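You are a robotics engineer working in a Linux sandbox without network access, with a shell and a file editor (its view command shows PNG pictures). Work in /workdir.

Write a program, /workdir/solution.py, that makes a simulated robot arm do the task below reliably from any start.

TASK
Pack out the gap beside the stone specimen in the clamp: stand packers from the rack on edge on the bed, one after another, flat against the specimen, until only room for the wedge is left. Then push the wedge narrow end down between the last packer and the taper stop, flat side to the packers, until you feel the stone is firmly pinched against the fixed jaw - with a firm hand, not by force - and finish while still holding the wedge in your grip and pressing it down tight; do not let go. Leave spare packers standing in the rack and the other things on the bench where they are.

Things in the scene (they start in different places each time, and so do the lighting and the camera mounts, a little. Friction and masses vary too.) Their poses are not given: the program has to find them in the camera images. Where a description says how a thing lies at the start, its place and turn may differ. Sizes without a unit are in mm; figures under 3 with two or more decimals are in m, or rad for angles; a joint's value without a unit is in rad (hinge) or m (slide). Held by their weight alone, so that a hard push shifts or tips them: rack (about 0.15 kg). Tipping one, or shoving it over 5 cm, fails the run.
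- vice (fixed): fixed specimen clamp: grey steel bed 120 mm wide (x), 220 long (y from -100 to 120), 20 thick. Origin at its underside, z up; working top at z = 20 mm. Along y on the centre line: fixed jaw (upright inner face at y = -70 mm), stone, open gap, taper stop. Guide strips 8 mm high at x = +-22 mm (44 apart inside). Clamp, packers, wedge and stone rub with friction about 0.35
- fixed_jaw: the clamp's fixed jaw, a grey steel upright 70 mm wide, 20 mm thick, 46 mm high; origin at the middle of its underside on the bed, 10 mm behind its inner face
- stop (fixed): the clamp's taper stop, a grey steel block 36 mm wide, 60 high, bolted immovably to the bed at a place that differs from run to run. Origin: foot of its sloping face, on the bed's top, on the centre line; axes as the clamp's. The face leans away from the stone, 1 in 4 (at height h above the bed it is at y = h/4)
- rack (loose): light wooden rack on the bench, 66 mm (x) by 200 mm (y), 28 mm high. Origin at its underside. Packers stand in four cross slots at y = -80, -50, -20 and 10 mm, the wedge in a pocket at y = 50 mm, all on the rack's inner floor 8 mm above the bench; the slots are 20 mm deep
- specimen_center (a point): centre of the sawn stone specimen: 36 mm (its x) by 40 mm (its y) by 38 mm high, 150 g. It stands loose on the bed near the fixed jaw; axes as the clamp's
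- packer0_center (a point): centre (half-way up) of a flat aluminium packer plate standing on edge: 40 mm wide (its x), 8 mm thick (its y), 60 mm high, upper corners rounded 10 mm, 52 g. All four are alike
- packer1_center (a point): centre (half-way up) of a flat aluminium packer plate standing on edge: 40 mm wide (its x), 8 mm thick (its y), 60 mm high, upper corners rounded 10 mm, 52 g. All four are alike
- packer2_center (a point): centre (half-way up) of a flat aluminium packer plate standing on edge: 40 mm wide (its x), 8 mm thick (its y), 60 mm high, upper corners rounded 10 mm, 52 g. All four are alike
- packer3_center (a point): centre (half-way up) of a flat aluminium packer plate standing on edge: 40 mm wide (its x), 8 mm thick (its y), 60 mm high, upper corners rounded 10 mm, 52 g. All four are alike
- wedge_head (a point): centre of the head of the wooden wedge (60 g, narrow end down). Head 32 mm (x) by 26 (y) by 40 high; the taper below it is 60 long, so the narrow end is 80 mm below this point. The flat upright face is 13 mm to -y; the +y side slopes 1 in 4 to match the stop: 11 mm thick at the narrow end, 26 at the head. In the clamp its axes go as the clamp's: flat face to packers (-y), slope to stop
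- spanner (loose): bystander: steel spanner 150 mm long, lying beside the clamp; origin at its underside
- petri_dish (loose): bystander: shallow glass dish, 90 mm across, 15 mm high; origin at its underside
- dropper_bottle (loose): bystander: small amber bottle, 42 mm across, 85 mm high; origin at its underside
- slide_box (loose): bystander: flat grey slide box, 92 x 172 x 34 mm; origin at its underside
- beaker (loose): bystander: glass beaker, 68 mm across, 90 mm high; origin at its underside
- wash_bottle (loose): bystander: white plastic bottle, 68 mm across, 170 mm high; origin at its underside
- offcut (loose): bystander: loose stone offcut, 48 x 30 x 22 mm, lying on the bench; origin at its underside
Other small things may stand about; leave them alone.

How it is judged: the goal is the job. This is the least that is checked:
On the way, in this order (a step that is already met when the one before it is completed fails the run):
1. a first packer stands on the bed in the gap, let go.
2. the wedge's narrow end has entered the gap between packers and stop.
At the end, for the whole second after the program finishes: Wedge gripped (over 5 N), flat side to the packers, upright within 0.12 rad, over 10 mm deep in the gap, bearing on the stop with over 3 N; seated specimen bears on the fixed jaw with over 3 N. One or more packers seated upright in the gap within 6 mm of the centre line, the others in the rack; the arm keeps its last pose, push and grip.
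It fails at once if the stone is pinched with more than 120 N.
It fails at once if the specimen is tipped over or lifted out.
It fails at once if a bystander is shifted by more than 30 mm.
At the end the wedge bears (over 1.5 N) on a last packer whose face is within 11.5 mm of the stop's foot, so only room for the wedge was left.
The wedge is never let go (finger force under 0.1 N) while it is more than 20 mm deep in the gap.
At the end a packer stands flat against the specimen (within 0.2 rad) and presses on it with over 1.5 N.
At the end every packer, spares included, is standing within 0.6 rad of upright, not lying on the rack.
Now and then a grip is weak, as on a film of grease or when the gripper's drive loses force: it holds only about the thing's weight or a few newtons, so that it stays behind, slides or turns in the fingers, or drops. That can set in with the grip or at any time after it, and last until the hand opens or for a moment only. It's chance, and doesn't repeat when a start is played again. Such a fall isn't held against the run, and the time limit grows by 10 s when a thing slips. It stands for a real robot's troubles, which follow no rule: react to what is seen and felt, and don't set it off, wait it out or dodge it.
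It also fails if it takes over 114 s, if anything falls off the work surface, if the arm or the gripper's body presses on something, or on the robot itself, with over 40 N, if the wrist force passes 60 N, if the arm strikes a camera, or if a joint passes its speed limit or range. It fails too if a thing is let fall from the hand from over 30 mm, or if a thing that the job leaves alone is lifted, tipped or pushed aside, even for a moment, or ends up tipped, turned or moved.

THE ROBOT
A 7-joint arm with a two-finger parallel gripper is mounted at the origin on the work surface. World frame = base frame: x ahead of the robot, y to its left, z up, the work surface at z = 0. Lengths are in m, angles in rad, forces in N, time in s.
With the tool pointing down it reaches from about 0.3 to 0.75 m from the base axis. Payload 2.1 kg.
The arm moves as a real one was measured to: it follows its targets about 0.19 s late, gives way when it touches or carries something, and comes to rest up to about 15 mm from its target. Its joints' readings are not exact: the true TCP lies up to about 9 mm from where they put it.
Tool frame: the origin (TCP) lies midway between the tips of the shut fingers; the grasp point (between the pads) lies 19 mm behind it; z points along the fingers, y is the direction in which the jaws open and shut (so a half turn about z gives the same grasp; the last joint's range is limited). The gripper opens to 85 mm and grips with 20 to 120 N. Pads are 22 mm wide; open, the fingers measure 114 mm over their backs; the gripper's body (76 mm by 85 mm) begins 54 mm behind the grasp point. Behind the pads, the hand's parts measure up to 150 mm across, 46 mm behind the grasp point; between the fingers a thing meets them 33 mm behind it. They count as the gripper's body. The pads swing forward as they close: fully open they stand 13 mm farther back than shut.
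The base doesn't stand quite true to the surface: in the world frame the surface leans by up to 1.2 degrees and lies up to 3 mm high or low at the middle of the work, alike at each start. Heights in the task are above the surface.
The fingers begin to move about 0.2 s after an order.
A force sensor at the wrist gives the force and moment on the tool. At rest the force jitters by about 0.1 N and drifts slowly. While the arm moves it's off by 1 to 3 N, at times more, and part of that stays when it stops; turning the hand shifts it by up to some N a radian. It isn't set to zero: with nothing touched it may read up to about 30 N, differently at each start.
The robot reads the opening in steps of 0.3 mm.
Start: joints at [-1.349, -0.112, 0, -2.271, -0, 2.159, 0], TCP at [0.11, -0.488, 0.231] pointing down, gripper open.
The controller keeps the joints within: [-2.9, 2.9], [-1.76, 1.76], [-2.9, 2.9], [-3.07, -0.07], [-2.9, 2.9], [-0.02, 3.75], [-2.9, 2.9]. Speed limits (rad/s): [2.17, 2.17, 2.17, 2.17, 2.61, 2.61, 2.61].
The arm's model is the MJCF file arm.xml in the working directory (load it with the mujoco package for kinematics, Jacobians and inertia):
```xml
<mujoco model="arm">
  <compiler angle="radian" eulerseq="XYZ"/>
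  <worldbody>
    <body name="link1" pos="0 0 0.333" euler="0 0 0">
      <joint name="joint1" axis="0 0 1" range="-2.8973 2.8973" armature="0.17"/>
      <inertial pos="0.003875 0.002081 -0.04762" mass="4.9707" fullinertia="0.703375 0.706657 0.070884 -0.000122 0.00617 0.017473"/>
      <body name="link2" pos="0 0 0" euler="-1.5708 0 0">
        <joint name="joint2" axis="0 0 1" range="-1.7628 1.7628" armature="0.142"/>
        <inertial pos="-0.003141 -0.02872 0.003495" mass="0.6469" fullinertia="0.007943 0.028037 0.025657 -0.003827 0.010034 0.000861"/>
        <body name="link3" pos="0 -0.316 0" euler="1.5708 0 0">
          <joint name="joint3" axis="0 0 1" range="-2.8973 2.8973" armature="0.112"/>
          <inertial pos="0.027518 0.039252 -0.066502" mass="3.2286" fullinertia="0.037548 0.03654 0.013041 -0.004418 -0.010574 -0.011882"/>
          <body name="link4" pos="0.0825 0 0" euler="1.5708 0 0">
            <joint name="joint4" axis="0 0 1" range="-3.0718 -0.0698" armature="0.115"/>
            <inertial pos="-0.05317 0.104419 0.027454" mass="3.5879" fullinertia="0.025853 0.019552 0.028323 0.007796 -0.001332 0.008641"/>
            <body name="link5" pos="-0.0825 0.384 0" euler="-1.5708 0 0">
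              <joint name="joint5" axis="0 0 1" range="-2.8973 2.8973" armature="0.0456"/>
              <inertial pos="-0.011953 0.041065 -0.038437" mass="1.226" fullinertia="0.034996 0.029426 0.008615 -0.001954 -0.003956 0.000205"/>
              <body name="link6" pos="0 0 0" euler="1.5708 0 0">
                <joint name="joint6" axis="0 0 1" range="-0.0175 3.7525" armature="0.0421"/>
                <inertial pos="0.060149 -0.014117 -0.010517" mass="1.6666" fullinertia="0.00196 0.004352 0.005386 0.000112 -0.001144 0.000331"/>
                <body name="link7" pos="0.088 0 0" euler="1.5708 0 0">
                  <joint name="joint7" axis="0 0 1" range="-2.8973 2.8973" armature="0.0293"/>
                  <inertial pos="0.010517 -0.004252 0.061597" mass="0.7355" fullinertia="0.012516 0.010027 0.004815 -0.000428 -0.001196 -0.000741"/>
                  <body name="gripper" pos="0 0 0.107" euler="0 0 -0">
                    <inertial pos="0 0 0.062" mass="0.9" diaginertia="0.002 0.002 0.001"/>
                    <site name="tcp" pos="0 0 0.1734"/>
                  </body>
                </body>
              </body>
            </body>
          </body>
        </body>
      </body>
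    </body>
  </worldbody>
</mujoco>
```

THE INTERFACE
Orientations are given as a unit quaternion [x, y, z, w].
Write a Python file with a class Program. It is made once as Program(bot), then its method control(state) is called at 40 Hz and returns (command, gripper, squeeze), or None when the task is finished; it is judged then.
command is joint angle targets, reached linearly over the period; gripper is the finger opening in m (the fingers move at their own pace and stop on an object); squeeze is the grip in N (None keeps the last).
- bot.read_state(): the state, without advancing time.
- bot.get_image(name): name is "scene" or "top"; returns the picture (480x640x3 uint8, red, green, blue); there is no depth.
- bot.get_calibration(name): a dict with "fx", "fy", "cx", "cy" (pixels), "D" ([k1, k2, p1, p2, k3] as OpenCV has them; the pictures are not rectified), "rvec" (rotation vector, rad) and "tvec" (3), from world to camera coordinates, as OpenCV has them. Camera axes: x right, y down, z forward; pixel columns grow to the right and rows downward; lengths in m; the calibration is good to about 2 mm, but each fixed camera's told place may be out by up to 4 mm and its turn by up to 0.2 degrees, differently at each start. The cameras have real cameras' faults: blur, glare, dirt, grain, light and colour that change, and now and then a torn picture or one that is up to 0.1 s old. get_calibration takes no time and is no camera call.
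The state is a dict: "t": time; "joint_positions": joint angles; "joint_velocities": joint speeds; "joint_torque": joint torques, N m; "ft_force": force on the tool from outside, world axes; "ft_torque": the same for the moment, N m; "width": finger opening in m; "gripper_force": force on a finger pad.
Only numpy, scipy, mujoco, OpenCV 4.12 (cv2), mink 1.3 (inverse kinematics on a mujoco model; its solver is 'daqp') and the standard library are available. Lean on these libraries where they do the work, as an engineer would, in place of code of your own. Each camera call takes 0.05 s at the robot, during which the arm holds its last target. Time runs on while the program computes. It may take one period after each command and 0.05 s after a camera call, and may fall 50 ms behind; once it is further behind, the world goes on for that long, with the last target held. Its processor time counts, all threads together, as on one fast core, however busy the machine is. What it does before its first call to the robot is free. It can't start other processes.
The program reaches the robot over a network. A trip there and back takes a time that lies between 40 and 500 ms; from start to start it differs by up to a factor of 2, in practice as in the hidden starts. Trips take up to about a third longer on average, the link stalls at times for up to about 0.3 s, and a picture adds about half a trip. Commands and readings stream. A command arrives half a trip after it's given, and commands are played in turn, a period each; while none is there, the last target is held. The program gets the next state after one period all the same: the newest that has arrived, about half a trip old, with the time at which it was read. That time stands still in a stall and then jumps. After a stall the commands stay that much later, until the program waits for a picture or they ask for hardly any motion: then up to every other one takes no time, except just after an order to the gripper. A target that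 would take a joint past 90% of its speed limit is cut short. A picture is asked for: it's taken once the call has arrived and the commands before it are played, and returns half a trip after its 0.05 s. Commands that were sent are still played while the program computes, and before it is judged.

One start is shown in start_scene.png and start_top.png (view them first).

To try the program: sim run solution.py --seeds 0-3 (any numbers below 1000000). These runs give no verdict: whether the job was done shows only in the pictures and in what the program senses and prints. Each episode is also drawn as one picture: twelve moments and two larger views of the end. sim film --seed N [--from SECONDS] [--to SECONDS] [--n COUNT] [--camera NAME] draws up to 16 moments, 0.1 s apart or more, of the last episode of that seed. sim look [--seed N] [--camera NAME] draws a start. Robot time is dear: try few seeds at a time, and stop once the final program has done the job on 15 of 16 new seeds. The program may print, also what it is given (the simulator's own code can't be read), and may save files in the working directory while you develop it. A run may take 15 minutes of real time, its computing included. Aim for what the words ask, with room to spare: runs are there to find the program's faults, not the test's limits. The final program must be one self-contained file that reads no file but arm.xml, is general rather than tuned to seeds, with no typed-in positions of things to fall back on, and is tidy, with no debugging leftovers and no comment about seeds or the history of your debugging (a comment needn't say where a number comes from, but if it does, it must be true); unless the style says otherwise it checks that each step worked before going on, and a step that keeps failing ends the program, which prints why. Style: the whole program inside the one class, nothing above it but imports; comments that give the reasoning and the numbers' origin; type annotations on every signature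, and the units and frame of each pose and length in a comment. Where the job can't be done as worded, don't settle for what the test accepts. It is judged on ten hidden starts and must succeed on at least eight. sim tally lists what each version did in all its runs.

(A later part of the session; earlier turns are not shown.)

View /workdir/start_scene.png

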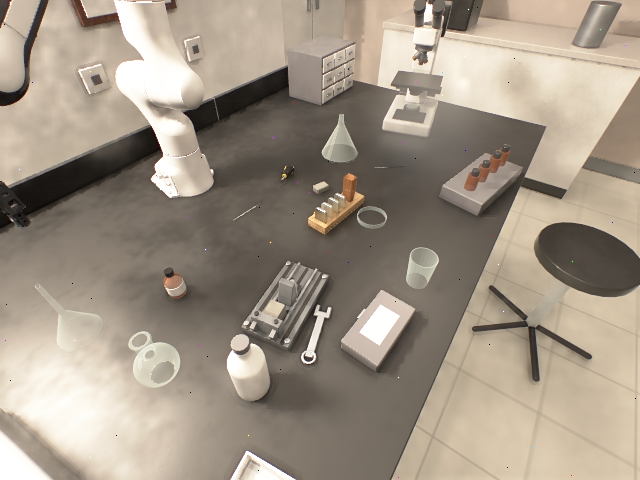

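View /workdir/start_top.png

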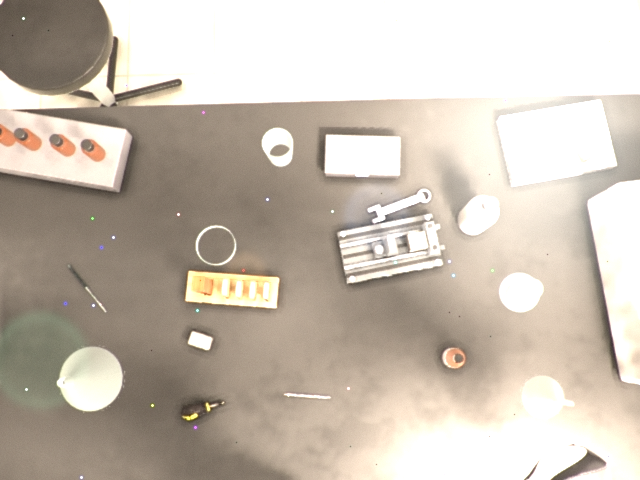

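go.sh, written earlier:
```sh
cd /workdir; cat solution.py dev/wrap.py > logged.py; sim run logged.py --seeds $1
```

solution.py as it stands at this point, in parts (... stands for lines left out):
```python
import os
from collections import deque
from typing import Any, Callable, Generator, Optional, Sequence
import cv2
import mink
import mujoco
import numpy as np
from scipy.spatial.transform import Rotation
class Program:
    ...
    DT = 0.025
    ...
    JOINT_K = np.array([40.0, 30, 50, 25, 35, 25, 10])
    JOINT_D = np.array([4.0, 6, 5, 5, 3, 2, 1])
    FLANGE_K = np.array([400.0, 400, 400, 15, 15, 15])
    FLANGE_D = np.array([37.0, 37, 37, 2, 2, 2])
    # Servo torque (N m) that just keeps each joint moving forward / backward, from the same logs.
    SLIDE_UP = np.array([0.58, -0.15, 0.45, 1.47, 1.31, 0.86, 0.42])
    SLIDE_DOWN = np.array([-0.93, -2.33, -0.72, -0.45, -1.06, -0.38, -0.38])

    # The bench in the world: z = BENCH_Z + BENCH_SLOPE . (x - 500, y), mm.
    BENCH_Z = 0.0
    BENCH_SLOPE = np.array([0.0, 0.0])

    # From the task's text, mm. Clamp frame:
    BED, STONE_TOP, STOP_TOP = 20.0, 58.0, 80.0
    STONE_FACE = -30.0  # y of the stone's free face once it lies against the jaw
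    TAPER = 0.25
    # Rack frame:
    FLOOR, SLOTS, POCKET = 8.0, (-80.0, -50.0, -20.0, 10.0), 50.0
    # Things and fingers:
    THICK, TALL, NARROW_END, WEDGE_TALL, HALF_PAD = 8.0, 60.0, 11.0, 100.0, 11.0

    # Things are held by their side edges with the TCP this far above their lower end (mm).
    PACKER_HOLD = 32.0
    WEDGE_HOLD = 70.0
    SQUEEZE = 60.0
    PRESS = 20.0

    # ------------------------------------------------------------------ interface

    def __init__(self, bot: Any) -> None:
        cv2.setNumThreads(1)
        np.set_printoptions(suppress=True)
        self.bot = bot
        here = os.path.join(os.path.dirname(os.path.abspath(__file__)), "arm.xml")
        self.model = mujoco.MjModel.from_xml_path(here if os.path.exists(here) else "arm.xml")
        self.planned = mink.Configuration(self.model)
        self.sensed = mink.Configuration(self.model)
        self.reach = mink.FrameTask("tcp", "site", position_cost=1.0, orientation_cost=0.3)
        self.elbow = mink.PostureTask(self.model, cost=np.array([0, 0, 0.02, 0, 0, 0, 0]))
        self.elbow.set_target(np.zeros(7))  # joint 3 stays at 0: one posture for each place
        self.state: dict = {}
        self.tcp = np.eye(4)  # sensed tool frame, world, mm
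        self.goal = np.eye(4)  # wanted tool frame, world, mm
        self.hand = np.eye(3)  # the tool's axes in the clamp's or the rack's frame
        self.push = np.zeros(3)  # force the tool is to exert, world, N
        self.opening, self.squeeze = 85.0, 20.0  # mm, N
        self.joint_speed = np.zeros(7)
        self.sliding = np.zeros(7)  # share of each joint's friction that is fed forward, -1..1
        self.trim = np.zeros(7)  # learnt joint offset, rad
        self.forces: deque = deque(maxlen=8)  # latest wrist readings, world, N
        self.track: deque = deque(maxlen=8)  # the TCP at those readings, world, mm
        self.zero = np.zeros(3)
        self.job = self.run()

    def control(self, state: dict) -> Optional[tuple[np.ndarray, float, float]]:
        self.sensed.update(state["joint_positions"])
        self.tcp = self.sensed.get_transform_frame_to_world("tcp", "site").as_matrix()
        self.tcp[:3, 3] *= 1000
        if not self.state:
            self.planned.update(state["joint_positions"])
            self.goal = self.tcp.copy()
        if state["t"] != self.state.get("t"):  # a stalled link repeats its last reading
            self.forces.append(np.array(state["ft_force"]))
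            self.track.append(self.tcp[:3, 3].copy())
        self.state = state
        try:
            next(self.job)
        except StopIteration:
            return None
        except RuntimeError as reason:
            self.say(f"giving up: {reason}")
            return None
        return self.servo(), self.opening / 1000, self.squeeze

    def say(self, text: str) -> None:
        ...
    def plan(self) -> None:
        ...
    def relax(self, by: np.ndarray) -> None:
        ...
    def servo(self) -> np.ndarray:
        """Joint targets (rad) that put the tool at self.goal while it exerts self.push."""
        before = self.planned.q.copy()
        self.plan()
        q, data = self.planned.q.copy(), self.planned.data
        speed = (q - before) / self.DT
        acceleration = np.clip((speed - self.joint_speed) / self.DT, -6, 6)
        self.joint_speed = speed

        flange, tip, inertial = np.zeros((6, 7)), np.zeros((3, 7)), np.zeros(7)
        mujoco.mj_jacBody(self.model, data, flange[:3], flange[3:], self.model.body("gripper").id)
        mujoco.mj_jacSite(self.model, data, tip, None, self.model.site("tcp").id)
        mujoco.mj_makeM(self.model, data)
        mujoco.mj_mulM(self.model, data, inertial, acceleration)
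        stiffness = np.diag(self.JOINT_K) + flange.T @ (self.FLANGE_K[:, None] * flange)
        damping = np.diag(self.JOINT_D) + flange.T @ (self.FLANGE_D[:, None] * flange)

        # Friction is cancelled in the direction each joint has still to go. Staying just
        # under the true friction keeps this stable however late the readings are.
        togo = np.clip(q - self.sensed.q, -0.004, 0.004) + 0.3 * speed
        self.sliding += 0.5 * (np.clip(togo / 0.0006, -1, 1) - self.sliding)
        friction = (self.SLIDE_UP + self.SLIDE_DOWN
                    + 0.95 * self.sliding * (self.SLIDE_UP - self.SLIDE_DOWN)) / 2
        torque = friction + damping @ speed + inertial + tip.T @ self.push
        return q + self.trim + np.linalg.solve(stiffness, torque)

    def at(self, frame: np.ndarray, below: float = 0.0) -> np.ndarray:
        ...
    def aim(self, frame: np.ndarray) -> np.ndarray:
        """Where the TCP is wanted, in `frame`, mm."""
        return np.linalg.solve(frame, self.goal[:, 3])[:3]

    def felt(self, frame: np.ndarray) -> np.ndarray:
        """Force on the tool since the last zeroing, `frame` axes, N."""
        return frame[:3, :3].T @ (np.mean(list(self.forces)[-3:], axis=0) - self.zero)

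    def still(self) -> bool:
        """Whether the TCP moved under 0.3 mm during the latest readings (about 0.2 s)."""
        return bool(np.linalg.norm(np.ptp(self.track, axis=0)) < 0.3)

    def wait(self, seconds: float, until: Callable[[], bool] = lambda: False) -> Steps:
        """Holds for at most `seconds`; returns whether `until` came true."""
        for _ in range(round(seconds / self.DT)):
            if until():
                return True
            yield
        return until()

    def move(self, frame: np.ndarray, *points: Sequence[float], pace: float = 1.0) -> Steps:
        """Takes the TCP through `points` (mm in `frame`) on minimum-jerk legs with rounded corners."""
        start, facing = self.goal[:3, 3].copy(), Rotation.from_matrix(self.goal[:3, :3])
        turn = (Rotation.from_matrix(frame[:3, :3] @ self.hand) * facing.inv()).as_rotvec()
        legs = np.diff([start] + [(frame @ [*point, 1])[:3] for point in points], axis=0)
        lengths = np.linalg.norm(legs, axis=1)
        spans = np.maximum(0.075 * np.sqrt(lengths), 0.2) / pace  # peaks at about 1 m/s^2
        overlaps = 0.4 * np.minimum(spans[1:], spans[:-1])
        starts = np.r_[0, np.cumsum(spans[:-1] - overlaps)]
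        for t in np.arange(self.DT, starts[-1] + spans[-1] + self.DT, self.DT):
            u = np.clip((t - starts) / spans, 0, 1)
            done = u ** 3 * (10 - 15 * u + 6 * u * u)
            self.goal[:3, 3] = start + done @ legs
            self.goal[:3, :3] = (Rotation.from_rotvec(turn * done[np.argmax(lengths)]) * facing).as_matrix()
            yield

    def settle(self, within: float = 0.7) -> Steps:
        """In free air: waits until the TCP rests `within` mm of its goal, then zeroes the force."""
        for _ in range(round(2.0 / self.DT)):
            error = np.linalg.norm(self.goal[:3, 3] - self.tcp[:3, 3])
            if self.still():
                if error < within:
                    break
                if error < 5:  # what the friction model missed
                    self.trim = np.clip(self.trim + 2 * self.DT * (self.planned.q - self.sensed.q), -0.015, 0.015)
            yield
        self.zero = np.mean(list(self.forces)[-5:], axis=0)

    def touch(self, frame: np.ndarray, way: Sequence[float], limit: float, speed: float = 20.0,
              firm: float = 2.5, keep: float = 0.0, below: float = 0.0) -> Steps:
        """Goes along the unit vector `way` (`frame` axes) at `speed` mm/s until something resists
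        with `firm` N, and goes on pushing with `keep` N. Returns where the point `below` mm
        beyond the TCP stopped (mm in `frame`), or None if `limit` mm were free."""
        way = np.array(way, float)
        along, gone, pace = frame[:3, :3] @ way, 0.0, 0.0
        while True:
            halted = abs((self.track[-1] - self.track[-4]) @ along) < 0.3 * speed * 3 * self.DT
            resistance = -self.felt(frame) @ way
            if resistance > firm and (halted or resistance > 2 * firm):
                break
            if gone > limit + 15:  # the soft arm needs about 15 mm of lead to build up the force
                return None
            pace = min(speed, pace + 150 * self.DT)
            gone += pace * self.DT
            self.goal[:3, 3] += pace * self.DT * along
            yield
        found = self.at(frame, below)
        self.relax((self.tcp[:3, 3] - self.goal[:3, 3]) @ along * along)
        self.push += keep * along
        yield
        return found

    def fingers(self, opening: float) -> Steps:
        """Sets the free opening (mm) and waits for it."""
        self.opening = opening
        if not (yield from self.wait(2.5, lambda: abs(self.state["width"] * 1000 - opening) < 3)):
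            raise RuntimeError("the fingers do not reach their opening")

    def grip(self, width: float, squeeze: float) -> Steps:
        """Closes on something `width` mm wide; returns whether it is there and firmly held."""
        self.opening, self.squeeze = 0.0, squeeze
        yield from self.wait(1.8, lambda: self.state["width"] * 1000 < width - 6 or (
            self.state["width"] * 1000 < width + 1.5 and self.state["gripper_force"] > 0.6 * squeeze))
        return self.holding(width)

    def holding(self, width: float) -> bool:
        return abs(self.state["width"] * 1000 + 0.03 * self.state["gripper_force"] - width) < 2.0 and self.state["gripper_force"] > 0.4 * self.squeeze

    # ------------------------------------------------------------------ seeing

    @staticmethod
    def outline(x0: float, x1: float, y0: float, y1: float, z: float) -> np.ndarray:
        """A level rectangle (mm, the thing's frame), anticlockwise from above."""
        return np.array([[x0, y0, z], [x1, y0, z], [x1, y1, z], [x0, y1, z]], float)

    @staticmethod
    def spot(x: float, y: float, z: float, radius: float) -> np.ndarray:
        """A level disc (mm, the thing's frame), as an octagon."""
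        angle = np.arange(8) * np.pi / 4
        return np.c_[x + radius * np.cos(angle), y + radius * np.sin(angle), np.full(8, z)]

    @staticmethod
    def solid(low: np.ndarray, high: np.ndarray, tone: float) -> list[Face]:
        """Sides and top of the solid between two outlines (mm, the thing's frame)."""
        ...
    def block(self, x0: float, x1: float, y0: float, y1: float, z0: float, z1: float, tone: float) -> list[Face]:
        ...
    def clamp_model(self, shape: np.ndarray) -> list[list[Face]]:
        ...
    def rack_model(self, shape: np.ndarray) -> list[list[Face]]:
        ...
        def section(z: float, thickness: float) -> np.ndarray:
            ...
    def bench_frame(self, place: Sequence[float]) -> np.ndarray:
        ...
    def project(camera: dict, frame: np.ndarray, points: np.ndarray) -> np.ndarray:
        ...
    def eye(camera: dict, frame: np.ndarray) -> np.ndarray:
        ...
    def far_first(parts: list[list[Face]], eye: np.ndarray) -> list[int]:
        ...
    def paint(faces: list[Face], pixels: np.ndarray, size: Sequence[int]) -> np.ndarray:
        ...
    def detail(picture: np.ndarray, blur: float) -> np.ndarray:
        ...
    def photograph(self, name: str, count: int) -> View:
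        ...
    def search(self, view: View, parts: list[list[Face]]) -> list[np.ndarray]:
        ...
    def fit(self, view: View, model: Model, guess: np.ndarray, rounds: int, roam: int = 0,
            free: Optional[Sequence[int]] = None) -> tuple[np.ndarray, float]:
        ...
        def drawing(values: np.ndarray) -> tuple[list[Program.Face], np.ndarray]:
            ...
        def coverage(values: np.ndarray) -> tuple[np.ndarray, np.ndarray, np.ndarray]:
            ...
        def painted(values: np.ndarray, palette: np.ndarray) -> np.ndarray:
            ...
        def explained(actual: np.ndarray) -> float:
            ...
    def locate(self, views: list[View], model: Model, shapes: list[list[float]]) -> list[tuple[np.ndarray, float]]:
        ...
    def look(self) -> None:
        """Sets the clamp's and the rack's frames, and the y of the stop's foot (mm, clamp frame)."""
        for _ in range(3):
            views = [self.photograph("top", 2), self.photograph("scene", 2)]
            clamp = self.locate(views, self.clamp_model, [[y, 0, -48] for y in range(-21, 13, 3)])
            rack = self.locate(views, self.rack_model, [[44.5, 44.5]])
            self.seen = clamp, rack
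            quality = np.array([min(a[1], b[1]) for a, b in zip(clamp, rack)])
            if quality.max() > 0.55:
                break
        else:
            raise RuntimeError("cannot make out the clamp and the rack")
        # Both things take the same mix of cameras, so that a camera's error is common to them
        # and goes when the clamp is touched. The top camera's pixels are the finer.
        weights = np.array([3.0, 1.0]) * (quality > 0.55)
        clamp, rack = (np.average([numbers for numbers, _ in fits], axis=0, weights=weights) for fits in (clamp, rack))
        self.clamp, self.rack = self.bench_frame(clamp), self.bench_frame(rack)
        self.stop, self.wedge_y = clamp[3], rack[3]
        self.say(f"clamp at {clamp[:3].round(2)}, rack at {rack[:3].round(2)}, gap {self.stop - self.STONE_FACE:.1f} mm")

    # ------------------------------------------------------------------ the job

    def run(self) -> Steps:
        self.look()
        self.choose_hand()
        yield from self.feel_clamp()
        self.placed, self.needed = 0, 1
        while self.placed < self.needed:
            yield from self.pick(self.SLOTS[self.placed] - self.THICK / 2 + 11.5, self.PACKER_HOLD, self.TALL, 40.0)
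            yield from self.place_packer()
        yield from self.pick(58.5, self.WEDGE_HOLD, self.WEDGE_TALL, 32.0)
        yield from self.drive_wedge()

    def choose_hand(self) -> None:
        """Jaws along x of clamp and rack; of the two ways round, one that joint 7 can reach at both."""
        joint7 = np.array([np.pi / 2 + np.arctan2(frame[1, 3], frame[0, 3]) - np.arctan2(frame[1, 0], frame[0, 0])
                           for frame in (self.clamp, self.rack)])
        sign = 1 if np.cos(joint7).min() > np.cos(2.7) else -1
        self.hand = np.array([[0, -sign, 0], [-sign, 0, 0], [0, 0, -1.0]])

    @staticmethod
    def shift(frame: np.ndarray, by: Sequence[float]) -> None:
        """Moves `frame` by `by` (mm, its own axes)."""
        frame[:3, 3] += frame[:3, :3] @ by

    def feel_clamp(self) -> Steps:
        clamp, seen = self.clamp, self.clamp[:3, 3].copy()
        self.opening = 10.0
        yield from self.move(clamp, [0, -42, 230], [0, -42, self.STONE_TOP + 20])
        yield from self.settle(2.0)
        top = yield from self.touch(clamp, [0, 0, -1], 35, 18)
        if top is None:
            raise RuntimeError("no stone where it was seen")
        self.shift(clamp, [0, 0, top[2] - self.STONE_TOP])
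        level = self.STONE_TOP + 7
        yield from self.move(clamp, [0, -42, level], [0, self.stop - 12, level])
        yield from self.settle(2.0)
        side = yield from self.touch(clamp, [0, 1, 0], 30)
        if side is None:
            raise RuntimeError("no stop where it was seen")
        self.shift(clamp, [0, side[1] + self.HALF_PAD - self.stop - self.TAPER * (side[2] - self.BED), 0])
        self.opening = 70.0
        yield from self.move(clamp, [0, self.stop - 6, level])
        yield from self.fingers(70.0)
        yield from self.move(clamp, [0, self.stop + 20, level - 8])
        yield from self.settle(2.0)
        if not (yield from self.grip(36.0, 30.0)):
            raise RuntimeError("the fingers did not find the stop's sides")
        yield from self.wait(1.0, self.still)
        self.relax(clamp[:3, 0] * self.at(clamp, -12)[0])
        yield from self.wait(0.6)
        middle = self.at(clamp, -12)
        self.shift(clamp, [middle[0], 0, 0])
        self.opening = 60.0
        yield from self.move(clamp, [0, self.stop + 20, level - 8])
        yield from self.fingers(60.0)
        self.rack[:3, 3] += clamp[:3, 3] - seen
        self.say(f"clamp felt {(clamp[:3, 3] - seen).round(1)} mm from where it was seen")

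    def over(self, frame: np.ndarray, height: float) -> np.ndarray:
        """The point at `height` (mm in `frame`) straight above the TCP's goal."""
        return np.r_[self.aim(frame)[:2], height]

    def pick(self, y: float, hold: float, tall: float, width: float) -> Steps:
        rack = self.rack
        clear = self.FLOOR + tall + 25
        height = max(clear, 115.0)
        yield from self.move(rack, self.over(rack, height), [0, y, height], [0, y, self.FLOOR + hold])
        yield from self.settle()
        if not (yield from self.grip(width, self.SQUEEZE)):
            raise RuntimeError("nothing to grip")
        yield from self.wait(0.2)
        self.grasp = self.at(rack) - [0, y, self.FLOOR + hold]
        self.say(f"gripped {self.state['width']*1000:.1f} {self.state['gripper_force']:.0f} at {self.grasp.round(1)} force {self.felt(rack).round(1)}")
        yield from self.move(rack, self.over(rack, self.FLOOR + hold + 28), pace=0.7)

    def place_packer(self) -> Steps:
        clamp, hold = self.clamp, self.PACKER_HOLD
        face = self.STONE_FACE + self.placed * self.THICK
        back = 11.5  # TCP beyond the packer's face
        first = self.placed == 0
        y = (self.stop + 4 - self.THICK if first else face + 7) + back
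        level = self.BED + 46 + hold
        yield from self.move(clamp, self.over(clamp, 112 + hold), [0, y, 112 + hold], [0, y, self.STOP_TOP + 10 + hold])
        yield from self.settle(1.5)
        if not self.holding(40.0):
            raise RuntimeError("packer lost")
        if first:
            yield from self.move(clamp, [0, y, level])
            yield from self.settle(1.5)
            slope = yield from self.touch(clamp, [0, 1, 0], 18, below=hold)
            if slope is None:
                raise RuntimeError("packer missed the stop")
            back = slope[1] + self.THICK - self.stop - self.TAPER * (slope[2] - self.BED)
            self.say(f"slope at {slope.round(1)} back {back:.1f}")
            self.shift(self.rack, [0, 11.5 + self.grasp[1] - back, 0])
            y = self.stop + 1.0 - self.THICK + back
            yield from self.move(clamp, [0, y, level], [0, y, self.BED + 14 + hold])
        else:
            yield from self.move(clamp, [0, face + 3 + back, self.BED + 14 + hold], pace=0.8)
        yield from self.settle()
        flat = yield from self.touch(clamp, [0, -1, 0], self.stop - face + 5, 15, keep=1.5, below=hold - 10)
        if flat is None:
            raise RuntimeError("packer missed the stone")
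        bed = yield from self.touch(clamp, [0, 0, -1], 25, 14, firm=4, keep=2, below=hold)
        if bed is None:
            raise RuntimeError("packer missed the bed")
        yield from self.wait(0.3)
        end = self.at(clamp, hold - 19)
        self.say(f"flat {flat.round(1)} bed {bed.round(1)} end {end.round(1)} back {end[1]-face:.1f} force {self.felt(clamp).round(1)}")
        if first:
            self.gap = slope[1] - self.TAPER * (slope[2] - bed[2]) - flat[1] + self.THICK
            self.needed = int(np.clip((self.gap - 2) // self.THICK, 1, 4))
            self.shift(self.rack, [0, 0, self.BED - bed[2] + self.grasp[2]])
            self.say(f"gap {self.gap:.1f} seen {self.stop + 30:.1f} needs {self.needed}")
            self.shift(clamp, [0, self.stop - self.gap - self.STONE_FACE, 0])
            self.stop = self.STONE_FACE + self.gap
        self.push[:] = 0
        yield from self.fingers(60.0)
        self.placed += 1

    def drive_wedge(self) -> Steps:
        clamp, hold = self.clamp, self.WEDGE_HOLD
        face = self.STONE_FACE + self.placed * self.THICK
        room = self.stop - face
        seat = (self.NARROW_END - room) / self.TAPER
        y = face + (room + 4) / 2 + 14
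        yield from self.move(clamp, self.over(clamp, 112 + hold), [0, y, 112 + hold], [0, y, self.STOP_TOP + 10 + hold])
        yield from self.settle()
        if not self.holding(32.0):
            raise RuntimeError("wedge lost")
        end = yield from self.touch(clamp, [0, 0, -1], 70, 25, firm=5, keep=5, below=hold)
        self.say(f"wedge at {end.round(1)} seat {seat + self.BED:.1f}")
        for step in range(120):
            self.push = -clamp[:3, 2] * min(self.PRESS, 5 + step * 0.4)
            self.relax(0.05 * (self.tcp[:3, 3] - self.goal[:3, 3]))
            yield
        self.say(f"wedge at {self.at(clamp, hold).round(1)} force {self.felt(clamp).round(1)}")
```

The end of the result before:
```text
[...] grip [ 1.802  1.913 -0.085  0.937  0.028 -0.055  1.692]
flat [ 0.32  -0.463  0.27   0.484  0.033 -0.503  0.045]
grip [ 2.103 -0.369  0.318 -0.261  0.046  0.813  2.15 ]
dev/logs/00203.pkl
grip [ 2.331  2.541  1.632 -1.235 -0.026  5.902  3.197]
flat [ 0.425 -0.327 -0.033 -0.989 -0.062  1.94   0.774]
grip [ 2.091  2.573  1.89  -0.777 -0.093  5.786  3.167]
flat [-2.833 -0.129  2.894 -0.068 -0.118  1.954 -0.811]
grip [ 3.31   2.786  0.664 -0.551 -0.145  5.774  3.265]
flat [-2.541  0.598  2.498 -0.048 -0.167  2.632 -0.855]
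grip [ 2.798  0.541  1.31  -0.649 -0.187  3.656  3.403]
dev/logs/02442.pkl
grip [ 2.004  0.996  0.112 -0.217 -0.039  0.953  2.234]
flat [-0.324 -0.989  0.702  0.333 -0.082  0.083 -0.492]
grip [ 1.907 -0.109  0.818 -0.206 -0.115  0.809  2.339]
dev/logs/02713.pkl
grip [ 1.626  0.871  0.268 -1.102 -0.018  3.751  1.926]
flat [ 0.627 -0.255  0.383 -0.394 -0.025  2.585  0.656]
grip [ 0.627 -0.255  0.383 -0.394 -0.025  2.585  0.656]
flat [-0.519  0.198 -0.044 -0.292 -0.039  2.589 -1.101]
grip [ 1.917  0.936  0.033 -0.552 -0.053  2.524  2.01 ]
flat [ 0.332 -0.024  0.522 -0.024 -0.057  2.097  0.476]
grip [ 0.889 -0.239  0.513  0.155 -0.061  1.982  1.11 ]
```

```bash
cd /workdir; python - <<'E'
s=open('solution.py').read()
s=s[:s.index('    def run(self) -> Steps:')]
s=s.replace('''    BENCH_Z = 0.0
    BENCH_SLOPE = np.array([0.0, 0.0])''','''    BENCH_Z = 1.3
    BENCH_SLOPE = np.array([-0.013, 0.005])''')
a=s.index('    # From the task\'s text, mm.'); b=s.index('    # ------------------------------------------------------------------ interface')
s=s[:a]+'''    # From the task's text, mm. Clamp frame:
    BED, STONE_TOP, STOP_TOP, JAW_FACE = 20.0, 58.0, 80.0, -70.0
    STONE_FACE = -30.0  # y of the stone's free face once it lies against the jaw
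    TAPER = 0.25
    # Rack frame:
    FLOOR, SLOTS = 8.0, (-80.0, -50.0, -20.0, 10.0)
    WEDGE_FLAT = 44.5  # y of the wedge's flat side, its 11 mm end being centred in the pocket at 50
    # Things and fingers:
    THICK, PACKER_WIDE, PACKER_TALL = 8.0, 40.0, 60.0
    NARROW_END, WEDGE_WIDE, WEDGE_TALL = 11.0, 32.0, 100.0
    HALF_PAD, PALM = 11.0, 52.0  # the palm lies 19 + 33 mm behind the TCP

    # Things are held by their side edges, so that no finger comes between them. Their -y face
    # lies BACK mm from the TCP: the 22 mm pads then stay clear of the packer already standing.
    PACKER_BACK, WEDGE_BACK = 12.0, 13.0
    PACKER_HOLD = 32.0  # TCP above the lower edge, mm: 18 mm of pad below the rounded corners
    CARRY = 112.0  # lower end of a carried thing above the bench, mm: over the stop and the 90 mm beaker
    LEAST_ROOM = 2.3  # mm left at the stop's foot: 2.3 to 10.3 seats the wedge 35 to 3 mm above the bed
    SQUEEZE = 60.0  # N
    PRESS = 20.0  # N on the wedge; at 1 in 4 and friction 0.35 the pinch is about the same, a sixth of its limit

'''+s[b:]
s=s.replace('''        self.joint_speed = np.zeros(7)
''','''        self.loaded = False  # whether a thing is meant to be in the fingers
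        self.faltered = False  # whether the finger force has sagged during this grip
        self.joint_speed = np.zeros(7)
''').replace('''        self.job = self.run()
''','''        self.clamp, self.rack = np.eye(4), np.eye(4)  # frames, found by look()
        self.stop = 0.0  # y of the stop's foot, clamp frame, mm
        self.placed = 0  # packers standing in the gap
        self.job = self.run()
''').replace('''            self.goal = self.tcp.copy()
''','''            self.goal, self.zero = self.tcp.copy(), np.array(state["ft_force"])
''').replace('''        self.state = state
        try:''','''        self.state = state
        if self.loaded and state["gripper_force"] < self.SQUEEZE / 2:
            self.faltered, self.squeeze = True, 120.0  # ask a failing drive for all it has
        try:''')
s=s.replace('''        torque = friction + damping @ speed + inertial + tip.T @ self.push
''','''        weight = 0.55 * self.loaded  # N; a packer weighs 0.51, the wedge 0.59
        torque = friction + damping @ speed + inertial + tip.T @ (self.push + [0, 0, weight])
        self.trim *= np.exp(-10 * self.DT * np.abs(speed).max())  # it holds only where it was learnt
''')
a=s.index('    def move(self'); b=s.index('    # ------------------------------------------------------------------ seeing')
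s=s[:a]+'''    def move(self, frame: np.ndarray, *points: Sequence[float], pace: float = 1.0) -> Steps:
        """Takes the TCP through `points` (mm in `frame`) on minimum-jerk legs with rounded corners."""
        start, facing = self.goal[:3, 3].copy(), Rotation.from_matrix(self.goal[:3, :3])
        turn = (Rotation.from_matrix(frame[:3, :3] @ self.hand) * facing.inv()).as_rotvec()
        legs = np.diff([start] + [(frame @ [*point, 1])[:3] for point in points], axis=0)
        lengths = np.linalg.norm(legs, axis=1)
        spans = np.maximum(0.075 * np.sqrt(lengths), 0.2) / pace  # peaks at about 1 m/s^2
        overlaps = 0.4 * np.minimum(spans[1:], spans[:-1])
        starts = np.r_[0, np.cumsum(spans[:-1] - overlaps)]
        for t in np.arange(self.DT, starts[-1] + spans[-1] + self.DT, self.DT):
            if np.linalg.norm(self.felt(frame)) > 25:  # free motion and turning read up to about 10 N
                self.relax(self.tcp[:3, 3] - self.goal[:3, 3])
                yield
                raise RuntimeError("the hand ran into something")
            u = np.clip((t - starts) / spans, 0, 1)
            done = u ** 3 * (10 - 15 * u + 6 * u * u)
            self.goal[:3, 3] = start + done @ legs
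            self.goal[:3, :3] = (Rotation.from_rotvec(turn * done[np.argmax(lengths)]) * facing).as_matrix()
            yield

    def settle(self, within: float = 0.8) -> Steps:
        """In free air: waits until the TCP rests `within` mm of its goal, then zeroes the force."""
        for _ in range(round(2.0 / self.DT)):
            error = np.linalg.norm(self.goal[:3, 3] - self.tcp[:3, 3])
            if error < within and self.still():
                break
            if error < 4 and self.still(0.6):  # learn what the friction model missed
                self.trim = np.clip(self.trim + 2 * self.DT * (self.planned.q - self.sensed.q), -0.01, 0.01)
            yield
        self.zero = np.mean(list(self.forces)[-5:], axis=0)

    def touch(self, frame: np.ndarray, way: Sequence[float], limit: float, speed: float,
              firm: float, keep: float = 0.0, below: float = 0.0) -> Steps:
        """Moves the goal along `way` (`frame` axes) at `speed` mm/s, `limit` mm at most, until
        something halts the hand with `firm` N; then goes on pushing with `keep` N. The arm's
        spring needs about 2 mm of that travel for each newton. Returns where the point `below` mm
        beyond the TCP halted (mm in `frame`), or None if nothing was felt."""
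        way = np.array(way) / np.linalg.norm(way)
        along, gone, pace, late = frame[:3, :3] @ way, 0.0, 0.0, 0.0
        while True:
            halted = abs((self.track[-1] - self.track[-5]) @ along) < 0.3 * speed * 4 * self.DT
            resistance = -self.felt(frame) @ way
            if gone > 1 and resistance > firm and (halted or resistance > firm + 4):
                break
            if gone < limit:
                pace = min(speed, pace + 150 * self.DT)
                gone += pace * self.DT
                self.goal[:3, 3] += pace * self.DT * along
            elif (late := late + self.DT) > 0.8:  # by now the readings have caught up
                return None
            yield
        found = self.at(frame, below)
        self.relax((self.tcp[:3, 3] - self.goal[:3, 3]) @ along * along)
        self.push += keep * along
        yield
        return found

    def width(self) -> float:
        """Size of what is between the fingers, mm. The reading was seen to sink 0.03 mm a newton."""
        return self.state["width"] * 1000 + 0.03 * self.state["gripper_force"]

    def holding(self, size: float) -> bool:
        """Whether something about `size` mm wide is between the fingers."""
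        return abs(self.width() - size) < 3

    def release(self, opening: float = 60.0) -> Steps:
        """Stops pushing and opens to `opening` mm."""
        self.push[:], self.opening, self.loaded = 0, opening, False
        if not (yield from self.wait(2.5, lambda: abs(self.width() - opening) < 3)):
            raise RuntimeError("the fingers do not open")

    def grip(self, size: float, squeeze: float) -> Steps:
        """Closes with `squeeze` N; returns whether something `size` mm wide was there."""
        self.opening, self.squeeze, self.faltered = 0.0, squeeze, False
        yield from self.wait(1.8, lambda: self.width() < size - 5 or (
            self.holding(size) and self.state["gripper_force"] > 0.6 * squeeze))
        return self.holding(size)

'''+s[b:]
s=s.replace('''    def still(self) -> bool:
        """Whether the TCP moved under 0.3 mm during the latest readings (about 0.2 s)."""
        return bool(np.linalg.norm(np.ptp(self.track, axis=0)) < 0.3)''','''    def still(self, within: float = 0.3) -> bool:
        """Whether the TCP stayed `within` so many mm during the latest readings (about 0.2 s)."""
        return bool(np.linalg.norm(np.ptp(self.track, axis=0)) < within)''')
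s=s.replace("[[44.5, 44.5]]","[[self.WEDGE_FLAT, self.WEDGE_FLAT]]").replace("self.stop, self.wedge_y = clamp[3], rack[3]","self.stop = clamp[3]")
s+='''    def run(self) -> Steps:
        self.look()
        self.choose_hand()
        yield from self.feel_clamp()
        gap = self.stop - self.STONE_FACE
        needed = int((gap - self.LEAST_ROOM) // self.THICK)
        if not 1 <= needed <= len(self.SLOTS):
            raise RuntimeError(f"a gap of {gap:.1f} mm cannot be packed out")
        self.say(f"gap {gap:.1f} mm by touch: {needed} packer(s)")
        for slot in self.SLOTS:  # from the end, so that no packer stands on the pads' -y side
            if self.placed < needed:
                yield from self.bring_packer(slot)
        if self.placed < needed:
            raise RuntimeError("out of packers")
        yield from self.bring_wedge()

    def choose_hand(self) -> None:
        """Jaws along x of clamp and rack; of the two ways round, one that joint 7 can reach at both."""
        joint7 = np.array([np.pi / 2 + np.arctan2(frame[1, 3], frame[0, 3]) - np.arctan2(frame[1, 0], frame[0, 0])
                           for frame in (self.clamp, self.rack)])
        sign = 1 if np.cos(joint7).min() > np.cos(2.7) else -1
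        self.hand = np.array([[0, -sign, 0], [-sign, 0, 0], [0, 0, -1.0]])

    @staticmethod
    def shift(frame: np.ndarray, by: Sequence[float]) -> None:
        """Moves `frame` by `by` (mm, its own axes)."""
        frame[:3, 3] += frame[:3, :3] @ by

    def slope(self, z: float) -> float:
        """y of the stop's face at height z, both mm in the clamp frame."""
        return self.stop + self.TAPER * (z - self.BED)

    def face(self) -> float:
        """y of the face that the next thing goes against, mm in the clamp frame."""
        return self.STONE_FACE + self.placed * self.THICK

    def travel(self, frame: np.ndarray, y: float, z: float, height: float) -> Steps:
        """Straight up to `height`, across, and down to (0, y, z): the TCP, mm in `frame`."""
        here = self.aim(frame)
        height = max(height, here[2], z)
        yield from self.move(frame, [here[0], here[1], height], [0, y, height], [0, y, z])

    def feel_clamp(self) -> Steps:
        """Finds the clamp as the arm sees it, with the bare fingers: z on the stone's top, y on the
        jaw, the gap on the stop's slope, x on the stop's sides. Starts allow for 15 mm of error."""
        clamp, seen = self.clamp, self.clamp[:3, 3].copy()
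        self.opening = 10.0
        yield from self.travel(clamp, -42, self.STONE_TOP + 16, 230)  # at the start's height, over the bottles
        yield from self.settle(2.0)
        top = yield from self.touch(clamp, [0, 0, -1], 36, 16, 2.5)
        if top is None or abs(top[2] - self.STONE_TOP) > 14:
            raise RuntimeError("no stone where it was seen")
        self.shift(clamp, [0, 0, top[2] - self.STONE_TOP])

        level = self.STONE_TOP + 3  # over the stone, and 5 mm below the jaw's top
        yield from self.move(clamp, [0, -42, level])
        yield from self.settle(1.2)
        jaw = yield from self.touch(clamp, [0, -1, 0], 40, 18, 2.0)
        if jaw is None:
            raise RuntimeError("no jaw where it was seen")
        self.shift(clamp, [0, jaw[1] - self.HALF_PAD - self.JAW_FACE, 0])

        yield from self.move(clamp, [0, self.slope(level) - self.HALF_PAD - 7, level])
        yield from self.settle(1.5)
        stop = yield from self.touch(clamp, [0, 1, 0], 22, 14, 2.0)
        if stop is None:
            raise RuntimeError("no stop where it was seen")
        self.stop += stop[1] + self.HALF_PAD - self.slope(stop[2])

        astride = [0, self.stop + 20, self.STOP_TOP - 24]
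        yield from self.move(clamp, [0, self.aim(clamp)[1] - 4, level + 3])
        yield from self.release(70.0)
        yield from self.move(clamp, astride)
        yield from self.settle(2.0)
        if not (yield from self.grip(36.0, 25.0)):  # closing on the stop draws the soft arm to its middle
            raise RuntimeError("the fingers did not find the stop's sides")
        yield from self.wait(1.0, self.still)
        self.relax(clamp[:3, 0] * self.at(clamp, -12)[0])
        yield from self.wait(0.6)
        self.shift(clamp, [self.at(clamp, -12)[0], 0, 0])
        yield from self.release()

        # The rack is out by about as much. The joints' share of the error, the larger one,
        # turns with the arm about its base; the cameras' share does not.
        error = clamp[:3, 3] - seen
        swing = np.arctan2(self.rack[1, 3], self.rack[0, 3]) - np.arctan2(seen[1], seen[0])
        self.rack[:3, 3] += Rotation.from_rotvec([0, 0, 0.75 * swing]).apply(error)
        self.say(f"clamp felt {error.round(1)} mm from where it was seen")

    def take(self, frame: np.ndarray, y: float, z: float, size: float, proof: float) -> Steps:
        """Grips the thing `size` mm wide that stands at the open hand, with the TCP at (0, y, z) mm in
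        `frame`, and proves the grip by leaning on it with `proof` N while the thing still stands.
        Returns the TCP's true offset from that point (mm), or None if nothing is there."""
        for _ in range(4):
            yield from self.settle()
            if not (yield from self.grip(size, self.SQUEEZE)):
                yield from self.release()
                return None
            self.loaded = True
            yield from self.wait(0.1)
            held = self.at(frame)
            self.push = -proof * frame[:3, 2]
            borne = yield from self.wait(1.2, lambda: self.felt(frame)[2] > 0.7 * proof and self.still())
            self.push[:] = 0
            sunk = held[2] - self.at(frame)[2]
            if borne and sunk < 2 and not self.faltered:
                return self.at(frame) - [0, y, z]
            self.say(f"weak grip (slid {sunk:.1f} mm, finger force {self.state['gripper_force']:.0f} N): gripping again")
            yield from self.release()
        raise RuntimeError("the grip stays weak")

    def fetch(self, y: float, hold: float, size: float, tall: float, proof: float) -> Steps:
        """Takes a thing (`size` mm wide, `tall` mm high) from the rack, with the TCP at y (mm, rack
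        frame) and `hold` mm above its lower end, and draws it out. Returns what take() does."""
        z = self.FLOOR + hold
        yield from self.travel(self.rack, y, z, max(self.CARRY, self.FLOOR + tall + 25))
        offset = yield from self.take(self.rack, y, z, size, proof)
        if offset is not None:
            yield from self.move(self.rack, self.aim(self.rack) + [0, 0, 26], pace=0.8)  # slots are 20 mm deep
        return offset

    def bring_packer(self, slot: float) -> Steps:
        """Moves the packer in the slot at y = `slot` (mm, rack frame) into the gap, unless it is lost."""
        clamp, hold, back = self.clamp, self.PACKER_HOLD, self.PACKER_BACK
        for _ in range(3):
            offset = yield from self.fetch(slot - self.THICK / 2 + back, hold, self.PACKER_WIDE, self.PACKER_TALL, 6.0)
            if offset is None:
                self.say(f"no packer in the slot at {slot:.0f} mm: it has been dropped and is lost")
                return
            yield from self.travel(clamp, self.face() + 8 + back, self.STOP_TOP + 14 + hold, self.CARRY + hold)
            yield from self.wait(1.0, lambda: np.linalg.norm(self.goal[:3, 3] - self.tcp[:3, 3]) < 4)
            if self.holding(self.PACKER_WIDE):
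                break
            self.say("the packer has left the fingers: trying its slot again")
            yield from self.release()
        else:
            raise RuntimeError("the packer keeps staying behind")

        for attempt in range(3):
            seat = yield from self.stand_packer(5.0 if self.placed + attempt == 0 else 2.5)
            yield from self.release()
            if seat is not None:
                break
            self.say("the packer moved in the fingers: gripping it again where it stands")
            y, z = self.face() + back, self.BED + hold
            yield from self.move(clamp, [0, y, z])
            if (yield from self.take(clamp, y, z, self.PACKER_WIDE, 6.0)) is None:
                raise RuntimeError("the packer has fallen out of reach")
        else:
            raise RuntimeError("the packer does not stand flat")
        if attempt == 0 and self.placed == 0:  # where it sat in the fingers tells where the rack truly is
            self.shift(self.rack, np.clip(offset - seat, -5, 5) * [0, 1, 1])
        self.placed += 1
        self.say(f"packer {self.placed} stands, {seat.round(1)} mm from where it was expected")

    def stand_packer(self, doubt: float) -> Steps:
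        """Lays the held packer against the stack and slides it down to the bed. Its y in the fingers
        is known to `doubt` mm. Returns how far from the expected place the hand ended (mm, clamp
        frame), or None if the packer slid or turned in the fingers on the way."""
        clamp, hold = self.clamp, self.PACKER_HOLD
        y, level = self.face() + self.PACKER_BACK, self.BED + 20  # pushing below 38 mm cannot tip the stack
        room = self.slope(level) - self.face() - self.THICK
        clear = min(7.0 if self.placed == 0 else 3.5, room - 2)  # the stone starts up to 4 mm off the jaw
        yield from self.move(clamp, [0, y + clear, level + hold], pace=0.8)
        yield from self.settle(1.2)
        flat = None
        if not self.faltered:  # a weak grip would only let it turn
            # 1.5 N is about twice what slides the stone (0.5 N) and two packers (0.35 N) to the jaw.
            flat = yield from self.touch(clamp, [0, -1, 0], clear + doubt + 3, 9, 1.5, 1.5, hold)
        if flat is not None and flat[1] > y + doubt:
            # Its foot has met the stack early, so it hangs askew: square it up in a light grip.
            self.loaded, self.squeeze = False, 20.0
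            self.push -= 7 * clamp[:3, 1]
            yield from self.wait(1.2)
            self.push += 7 * clamp[:3, 1]
            self.relax(clamp[:3, 1] * (self.at(clamp)[1] - self.aim(clamp)[1]))
            flat = None
        elif flat is None:
            yield from self.move(clamp, [0, y + 0.5, level + hold])
        bed = yield from self.touch(clamp, [0, 0, -1], 20 + doubt + 5, 16, 2.5, 2.0, hold)
        if bed is not None and bed[2] > self.BED + 5:  # perhaps on a guide strip: feel for the way between
            for x in (2.5, -2.5, 0.0):
                yield from self.move(clamp, [x, *self.aim(clamp)[1:]])
                if (yield from self.wait(0.6, lambda: self.at(clamp, hold)[2] < bed[2] - 2)):
                    break
            bed = yield from self.touch(clamp, [0, 0, -1], 16, 16, 4.0, 0.0, hold)
        yield from self.wait(0.2)
        miss = self.at(clamp, hold) - [0, y, self.BED]
        sound = flat is not None and bed is not None and not self.faltered and self.holding(self.PACKER_WIDE)
        return miss if sound and np.abs(miss[1:]).max() < doubt else None

    def bring_wedge(self) -> Steps:
        """Takes the wedge, enters it and presses it home."""
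        clamp, back = self.clamp, self.WEDGE_BACK
        room = self.stop - self.face()
        seat = self.BED + (self.NARROW_END - room) / self.TAPER  # z of the narrow end when tight
        # Held deep, so that the palm soon backs it up should it slide, but with the fingertips
        # still 4 mm above the stop and the packers when it is home.
        hold = max(self.WEDGE_TALL - self.PALM + 5, self.STOP_TOP + 4 - seat)
        y = (self.face() + self.slope(self.STOP_TOP) - self.NARROW_END) / 2 + back  # middle of the mouth
        for _ in range(4):
            offset = yield from self.fetch(self.WEDGE_FLAT + back, hold, self.WEDGE_WIDE, self.WEDGE_TALL, 10.0)
            if offset is None:
                raise RuntimeError("the wedge is not in its pocket")
            yield from self.travel(clamp, y, self.STOP_TOP + 12 + hold, self.CARRY + hold)
            yield from self.settle(1.5)
            if self.holding(self.WEDGE_WIDE):
                # Once deep it may not be let go, so a failing drive has to be caught before.
                if (yield from self.enter_wedge(y, hold)) and self.state["gripper_force"] > 7:
                    yield from self.press_wedge(hold, seat)
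                    return
                self.say("the wedge does not enter in a sound grip: taking it afresh from its pocket")
                yield from self.travel(self.rack, self.WEDGE_FLAT + back + offset[1], self.FLOOR + hold + 32, self.CARRY + hold)
                yield from self.settle()
                yield from self.touch(self.rack, [0, 0, -1], 38, 20, 2.5)
            else:
                self.say("the wedge has left the fingers: trying its pocket again")
            yield from self.release()
        raise RuntimeError("the wedge cannot be brought into the gap")

    def enter_wedge(self, y: float, hold: float) -> Steps:
        """Lowers the narrow end 13 mm into the mouth, with the TCP at about y (mm, clamp frame) and
        `hold` mm above that end. Returns whether it went in."""
        clamp, inside = self.clamp, self.STOP_TOP - 13 + hold
        for aside in (0.0, 3.0, -3.0, 6.0, -6.0):
            if aside:
                height = self.at(clamp)[2] + 5
                yield from self.move(clamp, [0, self.aim(clamp)[1], height], [0, y + aside, height])
                yield from self.settle(1.5)
            if (yield from self.touch(clamp, [0, 0, -1], self.aim(clamp)[2] - inside, 25, 2.5)) is None:
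                return True
            self.say(f"the wedge is blocked at {self.at(clamp, hold).round(1)}")
        return False

    def press_wedge(self, hold: float, seat: float) -> Steps:
        """Slides the wedge down the stop and presses until it feels tight. The TCP is `hold` mm above
        the narrow end, which should come to rest at z = `seat` (mm, clamp frame)."""
        clamp = self.clamp
        # It rides on the stop: leaning on the packers above the stone's top would tip them.
        z = self.aim(clamp)[2] - hold
        riding = self.slope(z) - self.NARROW_END + self.WEDGE_BACK
        if (yield from self.touch(clamp, [0, 1, 0], riding - self.aim(clamp)[1] + 6, 9, 1.3, 0.8)) is None:
            yield from self.move(clamp, [0, riding, z + hold])
        yield from self.touch(clamp, [0, -self.TAPER, -1], z - seat + 14, 20, 4.0)
        tight = 0.0
        for t in np.arange(0, 8, self.DT):
            self.push = -min(self.PRESS, 4 + 12 * t) * clamp[:3, 2]
            follow = (self.at(clamp) - self.aim(clamp)) * [0, 1, 1]  # so that the push alone sets the force
            self.relax(0.05 * clamp[:3, :3] @ follow)
            tight = tight + self.DT if self.felt(clamp)[2] > 0.8 * self.PRESS and self.still() else 0.0
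            if tight > 0.8:
                break
            yield
        else:
            raise RuntimeError("the wedge does not come tight")
        end = self.at(clamp, hold)
        self.say(f"pressing with {self.felt(clamp)[2]:.1f} N, finger force {self.state['gripper_force']:.0f} N, "
                 f"narrow end at {end.round(1)} mm, expected at z = {seat:.1f}")
        if not self.holding(self.WEDGE_WIDE) or self.state["gripper_force"] < 5:
            raise RuntimeError("the grip on the wedge has failed, and it may not be let go")
        slack = self.PALM - (self.WEDGE_TALL - hold)  # how far the hand can have slid down it
        if not seat - slack - 6 < end[2] < seat + 10:
            raise RuntimeError("the wedge is tight at a depth that does not fit the gap")
        self.say("done: the stone is pinched")
'''
open('solution.py','w').write(s)
E
bash dev/go.sh 0-3
```

```text
seed 0: ran (68.57 s, 1.42 s of it while the program computed)
  peaks (forces smoothed over 0.04 s; joint_speed as a share of its limit): {'wrist_N': 17.23, 'joint_speed': 0.72}
  printed:
       0.0 s  clamp at [ 463.6  -144.74   -0.34], rack at [590.03 113.16  -0.28], gap 31.2 mm
      15.5 s  clamp felt [ 2.6 -7.4  0.5] mm from where it was seen
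      15.5 s  gap 32.8 mm by touch: 3 packer(s)
      27.8 s  packer 1 stands, [ 0.4 -0.1  0.2] mm from where it was expected
      40.4 s  packer 2 stands, [0.6 0.6 0.3] mm from where it was expected
      51.8 s  packer 3 stands, [ 0.5 -0.   0.4] mm from where it was expected
      66.9 s  pressing with 16.5 N, finger force 61 N, narrow end at [ 0.8  6.  34.9] mm, expected at z = 28.9
      66.9 s  done: the stone is pinched
    log 02713
seed 1: ran (61.32 s, 1.92 s of it while the program computed)
  peaks (forces smoothed over 0.04 s; joint_speed as a share of its limit): {'wrist_N': 15.14, 'joint_speed': 0.6}
  printed:
       0.0 s  clamp at [455.68 -94.66   0.31], rack at [638.83 160.01   0.17], gap 21.3 mm
      16.3 s  clamp felt [  7.4 -10.4   0.4] mm from where it was seen
      16.3 s  gap 22.9 mm by touch: 2 packer(s)
      28.3 s  packer 1 stands, [0.3 1.  0.2] mm from where it was expected
      40.0 s  packer 2 stands, [-0.2 -0.2  0.7] mm from where it was expected
      59.8 s  giving up: the wedge does not come tight
    log 00744
seed 2: ran (79.43 s, 1.4 s of it while the program computed)
  peaks (forces smoothed over 0.04 s; joint_speed as a share of its limit): {'wrist_N': 16.72, 'joint_speed': 0.67}
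  printed:
       0.0 s  clamp at [ 504.22 -175.64   -0.28], rack at [427.3 254.3   0.1], gap 28.0 mm
      16.2 s  clamp felt [-0.4 -7.3  0.6] mm from where it was seen
      16.2 s  gap 29.0 mm by touch: 3 packer(s)
      30.9 s  packer 1 stands, [-0.  -4.1 -0.1] mm from where it was expected
      44.7 s  packer 2 stands, [0.2 0.1 0. ] mm from where it was expected
      51.0 s  weak grip (slid 5.9 mm, finger force 29 N): gripping again
      62.2 s  packer 3 stands, [-0.1 -0.6  0.4] mm from where it was expected
      77.9 s  pressing with 16.7 N, finger force 61 N, narrow end at [ 0.2  5.3 49.1] mm, expected at z = 44.2
      77.9 s  done: the stone is pinched
    log 00203
seed 3: ran (54.97 s, 1.08 s of it while the program computed)
  peaks (forces smoothed over 0.04 s; joint_speed as a share of its limit): {'wrist_N': 17.45, 'joint_speed': 0.53}
  printed:
       0.0 s  clamp at [ 464.91 -179.07    0.05], rack at [620.84 185.38   0.17], gap 17.5 mm
      14.9 s  clamp felt [ 3.5 -4.4  0.5] mm from where it was seen
      14.9 s  gap 18.5 mm by touch: 2 packer(s)
      27.2 s  packer 1 stands, [ 0.3 -0.8  0.5] mm from where it was expected
      39.5 s  packer 2 stands, [0.3 0.  0.4] mm from where it was expected
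      53.5 s  pressing with 17.9 N, finger force 61 N, narrow end at [-0.1 -2.4 58.7] mm, expected at z = 54.2
      53.5 s  done: the stone is pinched
    log 02442
seed 0 drawn, picture: /workdir/pics/film_23_0.png
seed 1 drawn, picture: /workdir/pics/film_23_1.png
seed 2 drawn, picture: /workdir/pics/film_23_2.png
seed 3 drawn, picture: /workdir/pics/film_23_3.png
4 run
```

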